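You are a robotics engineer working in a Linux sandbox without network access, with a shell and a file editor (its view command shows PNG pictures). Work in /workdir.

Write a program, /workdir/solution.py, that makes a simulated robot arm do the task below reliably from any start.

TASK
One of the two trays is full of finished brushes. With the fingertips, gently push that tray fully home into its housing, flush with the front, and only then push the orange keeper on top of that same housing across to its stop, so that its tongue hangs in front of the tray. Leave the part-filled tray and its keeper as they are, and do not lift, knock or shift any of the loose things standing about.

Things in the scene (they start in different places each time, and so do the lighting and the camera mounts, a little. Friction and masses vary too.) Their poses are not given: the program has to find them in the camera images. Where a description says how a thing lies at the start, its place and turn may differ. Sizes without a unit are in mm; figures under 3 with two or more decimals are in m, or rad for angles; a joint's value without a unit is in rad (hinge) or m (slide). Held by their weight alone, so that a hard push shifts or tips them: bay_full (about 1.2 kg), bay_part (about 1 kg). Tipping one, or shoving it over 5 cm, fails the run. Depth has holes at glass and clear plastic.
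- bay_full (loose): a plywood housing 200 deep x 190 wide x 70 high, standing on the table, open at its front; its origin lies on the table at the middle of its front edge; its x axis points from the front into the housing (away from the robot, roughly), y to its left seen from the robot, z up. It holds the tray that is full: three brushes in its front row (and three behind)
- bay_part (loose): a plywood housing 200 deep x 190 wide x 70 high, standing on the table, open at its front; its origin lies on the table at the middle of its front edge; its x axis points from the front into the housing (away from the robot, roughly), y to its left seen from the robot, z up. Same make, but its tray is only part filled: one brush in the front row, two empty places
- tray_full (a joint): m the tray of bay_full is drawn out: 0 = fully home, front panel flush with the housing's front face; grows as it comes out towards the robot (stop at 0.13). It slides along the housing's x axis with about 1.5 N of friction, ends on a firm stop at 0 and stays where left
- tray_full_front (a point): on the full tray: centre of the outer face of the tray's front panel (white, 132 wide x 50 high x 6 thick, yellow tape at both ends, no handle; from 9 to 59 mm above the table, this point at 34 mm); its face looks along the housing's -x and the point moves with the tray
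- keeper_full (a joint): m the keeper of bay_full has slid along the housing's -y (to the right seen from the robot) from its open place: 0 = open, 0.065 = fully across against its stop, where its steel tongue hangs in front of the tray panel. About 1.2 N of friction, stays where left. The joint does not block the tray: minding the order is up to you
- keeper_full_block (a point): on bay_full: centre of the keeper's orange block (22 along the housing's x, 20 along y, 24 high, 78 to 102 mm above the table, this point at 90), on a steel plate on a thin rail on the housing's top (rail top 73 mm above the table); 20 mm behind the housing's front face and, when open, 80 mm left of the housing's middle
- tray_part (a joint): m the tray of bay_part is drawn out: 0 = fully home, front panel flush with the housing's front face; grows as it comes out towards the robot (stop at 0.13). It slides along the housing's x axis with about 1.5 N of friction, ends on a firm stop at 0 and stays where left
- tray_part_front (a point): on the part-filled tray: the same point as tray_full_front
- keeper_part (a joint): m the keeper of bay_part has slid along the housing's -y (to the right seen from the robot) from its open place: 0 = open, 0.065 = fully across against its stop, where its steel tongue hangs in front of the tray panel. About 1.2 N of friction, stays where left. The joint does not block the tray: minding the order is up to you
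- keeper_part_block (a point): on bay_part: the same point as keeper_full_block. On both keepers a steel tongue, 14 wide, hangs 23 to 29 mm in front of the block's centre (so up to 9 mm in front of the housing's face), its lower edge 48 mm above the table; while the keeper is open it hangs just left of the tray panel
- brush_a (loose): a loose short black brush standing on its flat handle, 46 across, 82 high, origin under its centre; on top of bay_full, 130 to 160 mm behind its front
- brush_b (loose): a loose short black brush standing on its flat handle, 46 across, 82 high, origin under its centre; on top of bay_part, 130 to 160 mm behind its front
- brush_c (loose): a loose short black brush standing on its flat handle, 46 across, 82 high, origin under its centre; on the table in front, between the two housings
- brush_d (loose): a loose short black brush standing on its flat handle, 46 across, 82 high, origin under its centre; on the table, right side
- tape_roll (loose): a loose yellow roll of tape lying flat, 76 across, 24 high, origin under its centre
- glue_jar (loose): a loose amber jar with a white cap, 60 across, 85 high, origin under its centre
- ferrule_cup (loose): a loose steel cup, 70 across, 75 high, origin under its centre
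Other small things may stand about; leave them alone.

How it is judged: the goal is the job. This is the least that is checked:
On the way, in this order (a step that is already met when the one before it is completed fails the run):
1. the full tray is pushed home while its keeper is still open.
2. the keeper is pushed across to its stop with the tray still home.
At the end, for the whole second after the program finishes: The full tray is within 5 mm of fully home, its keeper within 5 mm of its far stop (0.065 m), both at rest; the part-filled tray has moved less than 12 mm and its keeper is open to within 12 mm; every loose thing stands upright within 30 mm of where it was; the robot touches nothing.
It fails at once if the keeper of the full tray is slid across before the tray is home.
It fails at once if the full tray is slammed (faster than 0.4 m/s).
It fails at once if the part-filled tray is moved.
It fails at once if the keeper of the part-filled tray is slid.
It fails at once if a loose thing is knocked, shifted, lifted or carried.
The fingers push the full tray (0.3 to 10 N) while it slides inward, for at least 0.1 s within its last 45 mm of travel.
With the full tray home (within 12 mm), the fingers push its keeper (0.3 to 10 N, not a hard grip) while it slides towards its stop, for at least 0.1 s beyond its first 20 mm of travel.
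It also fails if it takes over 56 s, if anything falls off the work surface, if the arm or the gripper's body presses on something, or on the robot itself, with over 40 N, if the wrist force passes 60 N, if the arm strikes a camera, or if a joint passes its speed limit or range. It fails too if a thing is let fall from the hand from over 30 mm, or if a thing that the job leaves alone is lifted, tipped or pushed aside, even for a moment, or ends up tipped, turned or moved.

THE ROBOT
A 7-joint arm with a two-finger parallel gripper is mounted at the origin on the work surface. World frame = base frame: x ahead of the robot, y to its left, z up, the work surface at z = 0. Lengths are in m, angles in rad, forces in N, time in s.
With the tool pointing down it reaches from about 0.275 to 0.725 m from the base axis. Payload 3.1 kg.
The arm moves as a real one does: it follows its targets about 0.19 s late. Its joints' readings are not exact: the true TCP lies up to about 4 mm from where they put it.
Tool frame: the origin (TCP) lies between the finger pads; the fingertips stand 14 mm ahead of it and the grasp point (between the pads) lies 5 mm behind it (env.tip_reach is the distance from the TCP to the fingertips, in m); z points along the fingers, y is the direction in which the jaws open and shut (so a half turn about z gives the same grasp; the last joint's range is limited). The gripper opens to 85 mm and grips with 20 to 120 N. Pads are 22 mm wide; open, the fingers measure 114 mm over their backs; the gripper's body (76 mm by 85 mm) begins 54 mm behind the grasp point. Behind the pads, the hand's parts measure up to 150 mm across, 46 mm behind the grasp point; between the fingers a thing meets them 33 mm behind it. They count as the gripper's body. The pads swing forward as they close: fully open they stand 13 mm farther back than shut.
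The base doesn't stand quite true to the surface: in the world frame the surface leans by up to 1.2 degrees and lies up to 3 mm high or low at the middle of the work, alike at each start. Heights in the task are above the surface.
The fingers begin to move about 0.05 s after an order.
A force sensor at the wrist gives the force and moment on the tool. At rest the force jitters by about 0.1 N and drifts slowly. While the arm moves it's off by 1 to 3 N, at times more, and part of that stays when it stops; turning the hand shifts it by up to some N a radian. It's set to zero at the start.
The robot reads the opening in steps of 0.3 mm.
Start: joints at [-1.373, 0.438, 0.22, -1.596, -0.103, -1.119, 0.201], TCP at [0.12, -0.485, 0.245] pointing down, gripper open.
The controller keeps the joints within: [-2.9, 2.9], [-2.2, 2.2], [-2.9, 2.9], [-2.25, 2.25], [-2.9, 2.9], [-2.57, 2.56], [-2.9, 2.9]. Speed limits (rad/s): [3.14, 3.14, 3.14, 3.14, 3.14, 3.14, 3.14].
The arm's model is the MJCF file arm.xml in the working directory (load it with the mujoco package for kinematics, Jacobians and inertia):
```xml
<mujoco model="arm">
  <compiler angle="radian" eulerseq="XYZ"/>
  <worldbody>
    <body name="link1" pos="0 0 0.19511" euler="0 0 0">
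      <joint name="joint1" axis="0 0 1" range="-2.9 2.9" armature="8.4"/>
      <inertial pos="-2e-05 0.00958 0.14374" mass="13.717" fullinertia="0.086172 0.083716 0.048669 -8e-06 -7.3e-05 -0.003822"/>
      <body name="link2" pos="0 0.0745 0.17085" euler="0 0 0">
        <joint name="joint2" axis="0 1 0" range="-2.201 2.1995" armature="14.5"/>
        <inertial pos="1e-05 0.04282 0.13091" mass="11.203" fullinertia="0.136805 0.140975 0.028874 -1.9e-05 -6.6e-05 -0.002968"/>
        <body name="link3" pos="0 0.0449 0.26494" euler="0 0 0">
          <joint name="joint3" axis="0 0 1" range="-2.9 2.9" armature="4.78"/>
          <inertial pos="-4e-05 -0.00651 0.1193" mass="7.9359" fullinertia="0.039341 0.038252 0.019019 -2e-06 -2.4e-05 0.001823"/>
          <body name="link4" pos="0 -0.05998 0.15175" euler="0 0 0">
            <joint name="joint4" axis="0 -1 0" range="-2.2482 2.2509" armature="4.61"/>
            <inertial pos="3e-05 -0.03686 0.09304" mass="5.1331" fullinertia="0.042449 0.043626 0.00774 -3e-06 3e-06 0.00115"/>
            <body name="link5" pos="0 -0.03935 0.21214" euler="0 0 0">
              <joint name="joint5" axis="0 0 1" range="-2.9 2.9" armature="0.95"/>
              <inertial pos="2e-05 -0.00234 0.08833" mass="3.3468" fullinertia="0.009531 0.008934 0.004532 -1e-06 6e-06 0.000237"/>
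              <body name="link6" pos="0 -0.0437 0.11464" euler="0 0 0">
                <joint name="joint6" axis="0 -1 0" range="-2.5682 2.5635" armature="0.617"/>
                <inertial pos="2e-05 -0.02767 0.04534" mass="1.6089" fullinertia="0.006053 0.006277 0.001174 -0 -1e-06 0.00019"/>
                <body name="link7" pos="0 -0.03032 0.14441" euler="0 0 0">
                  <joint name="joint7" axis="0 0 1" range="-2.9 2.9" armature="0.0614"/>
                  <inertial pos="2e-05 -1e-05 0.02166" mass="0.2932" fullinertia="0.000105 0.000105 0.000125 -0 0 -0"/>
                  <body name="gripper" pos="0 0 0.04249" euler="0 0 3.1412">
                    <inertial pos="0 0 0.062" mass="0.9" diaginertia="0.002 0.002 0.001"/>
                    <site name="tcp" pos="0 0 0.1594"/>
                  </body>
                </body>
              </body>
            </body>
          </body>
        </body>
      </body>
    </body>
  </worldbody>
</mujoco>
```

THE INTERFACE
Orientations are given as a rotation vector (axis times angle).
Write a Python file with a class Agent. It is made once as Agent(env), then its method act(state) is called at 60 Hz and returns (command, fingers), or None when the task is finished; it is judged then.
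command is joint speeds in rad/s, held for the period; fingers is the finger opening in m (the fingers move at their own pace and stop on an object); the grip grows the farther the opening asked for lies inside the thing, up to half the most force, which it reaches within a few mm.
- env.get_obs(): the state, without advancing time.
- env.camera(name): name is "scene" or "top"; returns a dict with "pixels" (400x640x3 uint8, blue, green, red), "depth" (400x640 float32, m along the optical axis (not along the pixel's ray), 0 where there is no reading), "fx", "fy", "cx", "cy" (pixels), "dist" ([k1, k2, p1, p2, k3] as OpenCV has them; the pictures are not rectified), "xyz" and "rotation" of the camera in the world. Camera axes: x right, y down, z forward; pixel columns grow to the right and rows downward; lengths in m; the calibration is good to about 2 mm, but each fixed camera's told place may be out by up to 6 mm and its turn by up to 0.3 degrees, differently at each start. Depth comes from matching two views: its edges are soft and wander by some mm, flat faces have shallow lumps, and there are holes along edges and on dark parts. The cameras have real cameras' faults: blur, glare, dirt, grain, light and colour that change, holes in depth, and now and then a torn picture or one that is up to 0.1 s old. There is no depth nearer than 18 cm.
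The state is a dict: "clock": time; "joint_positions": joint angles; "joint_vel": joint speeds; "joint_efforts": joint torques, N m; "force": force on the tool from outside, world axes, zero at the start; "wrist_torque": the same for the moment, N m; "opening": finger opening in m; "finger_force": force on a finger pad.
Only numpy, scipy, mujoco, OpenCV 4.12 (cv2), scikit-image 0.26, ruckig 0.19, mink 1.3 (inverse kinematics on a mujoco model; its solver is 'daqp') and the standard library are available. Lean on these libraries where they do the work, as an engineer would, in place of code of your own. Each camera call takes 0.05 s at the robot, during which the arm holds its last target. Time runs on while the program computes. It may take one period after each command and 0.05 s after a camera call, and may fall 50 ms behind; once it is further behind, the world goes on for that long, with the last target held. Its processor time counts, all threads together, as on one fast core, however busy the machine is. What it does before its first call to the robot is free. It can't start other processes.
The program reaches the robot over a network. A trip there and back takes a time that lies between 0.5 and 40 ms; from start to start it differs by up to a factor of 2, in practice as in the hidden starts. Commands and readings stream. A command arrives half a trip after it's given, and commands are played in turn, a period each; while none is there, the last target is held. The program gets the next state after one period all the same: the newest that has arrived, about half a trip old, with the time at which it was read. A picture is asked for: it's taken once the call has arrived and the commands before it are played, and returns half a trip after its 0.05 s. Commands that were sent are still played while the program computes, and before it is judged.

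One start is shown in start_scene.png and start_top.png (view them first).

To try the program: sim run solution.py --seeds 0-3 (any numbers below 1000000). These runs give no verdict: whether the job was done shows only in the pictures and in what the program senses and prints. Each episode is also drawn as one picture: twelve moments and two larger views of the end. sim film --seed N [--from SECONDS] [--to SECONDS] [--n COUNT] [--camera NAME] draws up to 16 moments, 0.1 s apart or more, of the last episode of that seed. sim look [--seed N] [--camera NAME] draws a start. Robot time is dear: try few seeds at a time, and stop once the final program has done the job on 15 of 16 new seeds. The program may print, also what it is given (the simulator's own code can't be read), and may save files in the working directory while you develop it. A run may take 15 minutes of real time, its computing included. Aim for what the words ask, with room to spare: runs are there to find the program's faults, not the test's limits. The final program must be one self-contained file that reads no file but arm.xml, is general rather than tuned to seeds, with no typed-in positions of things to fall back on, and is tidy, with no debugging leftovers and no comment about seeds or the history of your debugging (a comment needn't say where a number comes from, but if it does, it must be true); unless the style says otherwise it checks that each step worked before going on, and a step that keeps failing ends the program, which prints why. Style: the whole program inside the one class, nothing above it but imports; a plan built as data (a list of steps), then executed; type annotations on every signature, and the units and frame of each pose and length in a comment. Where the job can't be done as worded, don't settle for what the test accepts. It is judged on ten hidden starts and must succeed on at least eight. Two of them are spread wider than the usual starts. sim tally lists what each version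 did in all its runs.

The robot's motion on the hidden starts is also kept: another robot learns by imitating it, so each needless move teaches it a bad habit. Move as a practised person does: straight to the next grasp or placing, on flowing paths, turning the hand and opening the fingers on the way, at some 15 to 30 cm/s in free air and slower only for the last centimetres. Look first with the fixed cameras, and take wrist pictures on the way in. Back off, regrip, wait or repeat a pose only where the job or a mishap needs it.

View /workdir/start_scene.png

View /workdir/start_top.png

```bash
cd /workdir; ls -la; cat arm.xml | head -5; sim --help; sim run --help; sim look --help; sim film --help; nproc
```

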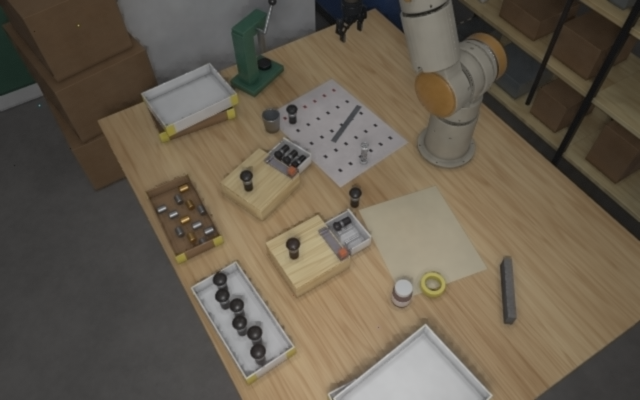

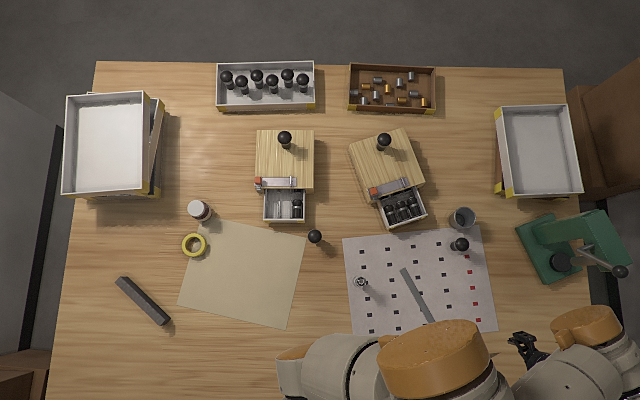

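```text
total 640
drwxr-xr-x  3 agent agent   4096 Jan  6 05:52 .
drwxr-xr-x 23 root  root    4096 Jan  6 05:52 ..
-rw-r--r--  1 agent agent   2438 Jan  1  1970 arm.xml
drwxr-xr-x  2 agent agent   4096 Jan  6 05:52 pics
-rw-r--r--  1 agent agent 290084 Jan  1  1970 start_scene.png
-rw-r--r--  1 agent agent 347809 Jan  1  1970 start_top.png
<mujoco model="arm">
  <compiler angle="radian" eulerseq="XYZ"/>
  <worldbody>
    <body name="link1" pos="0 0 0.19511" euler="0 0 0">
      <joint name="joint1" axis="0 0 1" range="-2.9 2.9" armature="8.4"/>
usage: sim [-h] {run,look,film,tally} ...

positional arguments:
  {run,look,film,tally}

options:
  -h, --help            show this help message and exit
usage: sim run [-h] [--seeds SEEDS] [--film] program

positional arguments:
  program

options:
  -h, --help     show this help message and exit
  --seeds SEEDS
  --film
usage: sim look [-h] [--seed SEED] [--camera CAMERA]

options:
  -h, --help       show this help message and exit
  --seed SEED
  --camera CAMERA
usage: sim film [-h] [--seed SEED] [--from START] [--to STOP] [--n N]
                [--camera CAMERA]

options:
  -h, --help       show this help message and exit
  --seed SEED
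  --from START
  --to STOP
  --n N
  --camera CAMERA
4
```

```bash
cd /workdir; mkdir -p dev data; cat > dev/grab.py <<'E'
import numpy as np, pickle, time, os
class Agent:
    def __init__(self, env):
        self.env=env
        print([a for a in dir(env) if not a.startswith('_')], env.tip_reach)
    def act(self, s):
        d={'state':s,'top':[self.env.camera('top') for _ in range(3)],'scene':[self.env.camera('scene') for _ in range(3)]}
        n=len(os.listdir('/workdir/data'))
        pickle.dump(d,open(f'/workdir/data/g{time.time():.3f}.pkl','wb'))
        print(s)
        for k in ('top','scene'): print({a:b for a,b in d[k][0].items() if a not in('pixels','depth')})
        return None
E
sim run dev/grab.py --seeds 0-7; ls data pics
```

```text
seed 0: ran (1.6 s)
  peaks (forces smoothed over 0.04 s; joint_speed as a share of its limit): {'wrist_N': 0.39, 'joint_speed': 0.0}
  printed:
    ['MotionError', 'camera', 'get_obs', 'tip_reach'] 0.014
    {'clock': 0.0, 'joint_positions': array([-1.3727998 ,  0.44527154,  0.2205508 , -1.6016149 , -0.10172789,
           -1.11935184,  0.20131587]), 'joint_vel': array([-0.01284416, -0.00439912, -0.01166485,  0.00198005, -0.00170775,
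            0.00562095,  0.00045953]), 'joint_efforts': array([ 8.28936266e-01, -6.28838469e+01, -2.99577676e+00,  2.06486764e+01,
           -1.78899679e+00, -1.70702343e-01,  6.44291337e-03]), 'force': array([0., 0., 0.]), 'wrist_torque': array([-0.00272315, -0.00176144, -0.00409605]), 'finger_force': 0.0, 'opening': 0.08526399999999999}
    {'fx': 384.85, 'fy': 384.85, 'cx': 319.5, 'cy': 199.5, 'dist': array([-0.,  0.,  0.,  0.,  0.]), 'xyz': array([0.30459977, 0.01170953, 1.26709231]), 'rotation': array([-2.09133746,  2.13924291, -0.2346916 ])}
    {'fx': 534.63, 'fy': 534.63, 'cx': 319.5, 'cy': 199.5, 'dist': array([0., 0., 0., 0., 0.]), 'xyz': array([1.08417918, 0.90041462, 1.53364243]), 'rotation': array([-0.7466675 , -2.73938646,  0.86975653])}
seed 1: ran (1.6 s)
  peaks (forces smoothed over 0.04 s; joint_speed as a share of its limit): {'wrist_N': 0.39, 'joint_speed': 0.0}
  printed:
    ['MotionError', 'camera', 'get_obs', 'tip_reach'] 0.014
    {'clock': 0.0, 'joint_positions': array([-1.37278929,  0.44528117,  0.22053615, -1.60162536, -0.10172492,
           -1.11932405,  0.2012951 ]), 'joint_vel': array([-0.01231693, -0.00306015, -0.00478615,  0.0050991 , -0.00125518,
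            0.00288423,  0.00149247]), 'joint_efforts': array([ 8.29869462e-01, -6.28769030e+01, -2.99243859e+00,  2.06569423e+01,
           -1.78281128e+00, -1.68035411e-01,  6.33419109e-03]), 'force': array([0., 0., 0.]), 'wrist_torque': array([ 0.00404203, -0.00924797,  0.00273611]), 'finger_force': 0.0, 'opening': 0.08526399999999999}
    {'fx': 384.85, 'fy': 384.85, 'cx': 319.5, 'cy': 199.5, 'dist': array([-0.,  0.,  0.,  0.,  0.]), 'xyz': array([0.28644698, 0.02219203, 1.28889843]), 'rotation': array([-2.06936231,  2.14972541, -0.23606092])}
    {'fx': 534.63, 'fy': 534.63, 'cx': 319.5, 'cy': 199.5, 'dist': array([0., 0., 0., 0., 0.]), 'xyz': array([1.08697265, 0.87635868, 1.49704381]), 'rotation': array([-0.7692273 , -2.7328503 ,  0.86752286])}
seed 2: ran (1.6 s)
  peaks (forces smoothed over 0.04 s; joint_speed as a share of its limit): {'wrist_N': 0.39, 'joint_speed': 0.0}
  printed:
    ['MotionError', 'camera', 'get_obs', 'tip_reach'] 0.014
    {'clock': 0.0, 'joint_positions': array([-1.37277515,  0.44528153,  0.22054291, -1.60161588, -0.10173636,
           -1.11931562,  0.2013021 ]), 'joint_vel': array([-0.00699122, -0.00162163, -0.00651824, -0.00064841, -0.00170026,
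            0.00104458,  0.00037797]), 'joint_efforts': array([ 8.28810996e-01, -6.28832767e+01, -3.00281674e+00,  2.06486007e+01,
           -1.78709445e+00, -1.70231072e-01, -1.06797650e-03]), 'force': array([0., 0., 0.]), 'wrist_torque': array([ 0.00101797,  0.00531082, -0.00289247]), 'finger_force': 0.0, 'opening': 0.08526399999999999}
    {'fx': 384.85, 'fy': 384.85, 'cx': 319.5, 'cy': 199.5, 'dist': array([-0.,  0.,  0.,  0.,  0.]), 'xyz': array([0.29778862, 0.03873725, 1.29547825]), 'rotation': array([-2.01811328,  2.2157607 , -0.25333949])}
    {'fx': 534.63, 'fy': 534.63, 'cx': 319.5, 'cy': 199.5, 'dist': array([0., 0., 0., 0., 0.]), 'xyz': array([1.10271869, 0.90779786, 1.51820488]), 'rotation': array([-0.78563133, -2.73294675,  0.89352033])}
seed 3: ran (1.61 s)
  peaks (forces smoothed over 0.04 s; joint_speed as a share of its limit): {'wrist_N': 0.39, 'joint_speed': 0.0}
  printed:
    ['MotionError', 'camera', 'get_obs', 'tip_reach'] 0.014
    {'clock': 0.0, 'joint_positions': array([-1.37278534,  0.44527964,  0.22053241, -1.60161708, -0.10171078,
           -1.11932959,  0.20130541]), 'joint_vel': array([-8.87319994e-03, -9.10062359e-04, -9.39040596e-03,  1.91040665e-04,
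           -3.44700959e-03, -2.04621568e-03, -9.22008484e-05]), 'joint_efforts': array([ 8.35860831e-01, -6.28803114e+01, -2.99919143e+00,  2.06422592e+01,
           -1.78727497e+00, -1.66200678e-01,  7.78340580e-03]), 'force': array([0., 0., 0.]), 'wrist_torque': array([-0.00269014, -0.00373979, -0.00571878]), 'finger_force': 0.0, 'opening': 0.08526399999999999}
    {'fx': 384.85, 'fy': 384.85, 'cx': 319.5, 'cy': 199.5, 'dist': array([-0.,  0.,  0.,  0.,  0.]), 'xyz': array([0.31185531, 0.02272475, 1.29417816]), 'rotation': array([-2.15095896,  2.10104479, -0.19990702])}
    {'fx': 534.63, 'fy': 534.63, 'cx': 319.5, 'cy': 199.5, 'dist': array([0., 0., 0., 0., 0.]), 'xyz': array([1.10256658, 0.89099411, 1.52057945]), 'rotation': array([-0.7692822 , -2.73709022,  0.88251121])}
seed 4: ran (1.61 s)
  peaks (forces smoothed over 0.04 s; joint_speed as a share of its limit): {'wrist_N': 0.39, 'joint_speed': 0.0}
  printed:
    ['MotionError', 'camera', 'get_obs', 'tip_reach'] 0.014
    {'clock': 0.0, 'joint_positions': array([-1.37278682,  0.44528161,  0.22053994, -1.60160865, -0.10172273,
           -1.1193303 ,  0.20128261]), 'joint_vel': array([-0.01028116, -0.00450699, -0.01033411,  0.00283036, -0.00206422,
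           -0.00057471, -0.00010155]), 'joint_efforts': array([ 8.31302923e-01, -6.28888964e+01, -3.00172894e+00,  2.06498741e+01,
           -1.79043383e+00, -1.61089613e-01, -2.75012737e-03]), 'force': array([0., 0., 0.]), 'wrist_torque': array([ 0.01062216, -0.00762928,  0.01140699]), 'finger_force': 0.0, 'opening': 0.08526399999999999}
    {'fx': 384.85, 'fy': 384.85, 'cx': 319.5, 'cy': 199.5, 'dist': array([-0.,  0.,  0.,  0.,  0.]), 'xyz': array([0.28900757, 0.00987647, 1.29006959]), 'rotation': array([-2.19182334,  2.0181357 , -0.23436337])}
    {'fx': 534.63, 'fy': 534.63, 'cx': 319.5, 'cy': 199.5, 'dist': array([0., 0., 0., 0., 0.]), 'xyz': array([1.099235  , 0.91598489, 1.52043169]), 'rotation': array([-0.79279655, -2.71586542,  0.89092441])}
seed 5: ran (1.6 s)
  peaks (forces smoothed over 0.04 s; joint_speed as a share of its limit): {'wrist_N': 0.39, 'joint_speed': 0.0}
  printed:
    ['MotionError', 'camera', 'get_obs', 'tip_reach'] 0.014
    {'clock': 0.0, 'joint_positions': array([-1.37278455,  0.44527047,  0.22053721, -1.6016331 , -0.10172074,
           -1.11934351,  0.20127943]), 'joint_vel': array([-0.01100714, -0.00610188, -0.00758252,  0.00192385, -0.00185779,
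           -0.00439976, -0.00219192]), 'joint_efforts': array([ 8.34199192e-01, -6.28905829e+01, -2.99536478e+00,  2.06390630e+01,
           -1.79168686e+00, -1.71955571e-01,  9.27660044e-03]), 'force': array([0., 0., 0.]), 'wrist_torque': array([-0.00089769,  0.00240285,  0.00385179]), 'finger_force': 0.0, 'opening': 0.08526399999999999}
    {'fx': 384.85, 'fy': 384.85, 'cx': 319.5, 'cy': 199.5, 'dist': array([-0.,  0.,  0.,  0.,  0.]), 'xyz': array([0.29810124, 0.03332755, 1.27840749]), 'rotation': array([-2.01557209,  2.22064504, -0.23962872])}
    {'fx': 534.63, 'fy': 534.63, 'cx': 319.5, 'cy': 199.5, 'dist': array([0., 0., 0., 0., 0.]), 'xyz': array([1.09047906, 0.8873592 , 1.52109004]), 'rotation': array([-0.70198827, -2.74914879,  0.8794725 ])}
seed 6: ran (1.6 s)
  peaks (forces smoothed over 0.04 s; joint_speed as a share of its limit): {'wrist_N': 0.39, 'joint_speed': 0.0}
  printed:
    ['MotionError', 'camera', 'get_obs', 'tip_reach'] 0.014
    {'clock': 0.0, 'joint_positions': array([-1.37280075,  0.44526874,  0.22053683, -1.60162159, -0.10173985,
           -1.11931743,  0.20129761]), 'joint_vel': array([-0.00900105, -0.00478924, -0.00982943,  0.00309705, -0.00271319,
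           -0.00079498,  0.00023989]), 'joint_efforts': array([ 8.37191659e-01, -6.28772628e+01, -2.99548041e+00,  2.06499221e+01,
           -1.79475518e+00, -1.66671739e-01,  1.48611865e-03]), 'force': array([0., 0., 0.]), 'wrist_torque': array([0.00467315, 0.00170061, 0.00216744]), 'finger_force': 0.0, 'opening': 0.08526399999999999}
    {'fx': 384.85, 'fy': 384.85, 'cx': 319.5, 'cy': 199.5, 'dist': array([-0.,  0.,  0.,  0.,  0.]), 'xyz': array([0.32500138, 0.0074005 , 1.28072001]), 'rotation': array([-2.14895344,  2.09998024, -0.2204952 ])}
    {'fx': 534.63, 'fy': 534.63, 'cx': 319.5, 'cy': 199.5, 'dist': array([0., 0., 0., 0., 0.]), 'xyz': array([1.08604477, 0.89281274, 1.52671089]), 'rotation': array([-0.7611288 , -2.74306123,  0.86582012])}
seed 7: ran (1.6 s)
  peaks (forces smoothed over 0.04 s; joint_speed as a share of its limit): {'wrist_N': 0.39, 'joint_speed': 0.0}
  printed:
    ['MotionError', 'camera', 'get_obs', 'tip_reach'] 0.014
    {'clock': 0.0, 'joint_positions': array([-1.3727969 ,  0.44528197,  0.22053459, -1.60163714, -0.10172265,
           -1.1193401 ,  0.20129705]), 'joint_vel': array([-9.07552692e-03, -2.58945238e-03, -5.72015994e-03, -8.62407150e-05,
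           -2.11841278e-03,  1.55802918e-03, -1.45169482e-03]), 'joint_efforts': array([ 8.43184392e-01, -6.28880916e+01, -3.00702914e+00,  2.06563479e+01,
           -1.79094438e+00, -1.78167707e-01,  6.95327289e-03]), 'force': array([0., 0., 0.]), 'wrist_torque': array([-0.0057044 ,  0.00382015,  0.01034903]), 'finger_force': 0.0, 'opening': 0.08526399999999999}
    {'fx': 384.85, 'fy': 384.85, 'cx': 319.5, 'cy': 199.5, 'dist': array([-0.,  0.,  0.,  0.,  0.]), 'xyz': array([0.28535102, 0.01315627, 1.27176267]), 'rotation': array([-2.20963391,  1.9964418 , -0.2412427 ])}
    {'fx': 534.63, 'fy': 534.63, 'cx': 319.5, 'cy': 199.5, 'dist': array([0., 0., 0., 0., 0.]), 'xyz': array([1.07608582, 0.88456659, 1.49601429]), 'rotation': array([-0.77916628, -2.7371467 ,  0.89122099])}
8 run
data:
g1799214813.083.pkl
g1799214813.591.pkl
g1799214813.680.pkl
g1799214813.867.pkl
g1799214826.842.pkl
g1799214827.910.pkl
g1799214828.098.pkl
g1799214830.902.pkl

pics:
```

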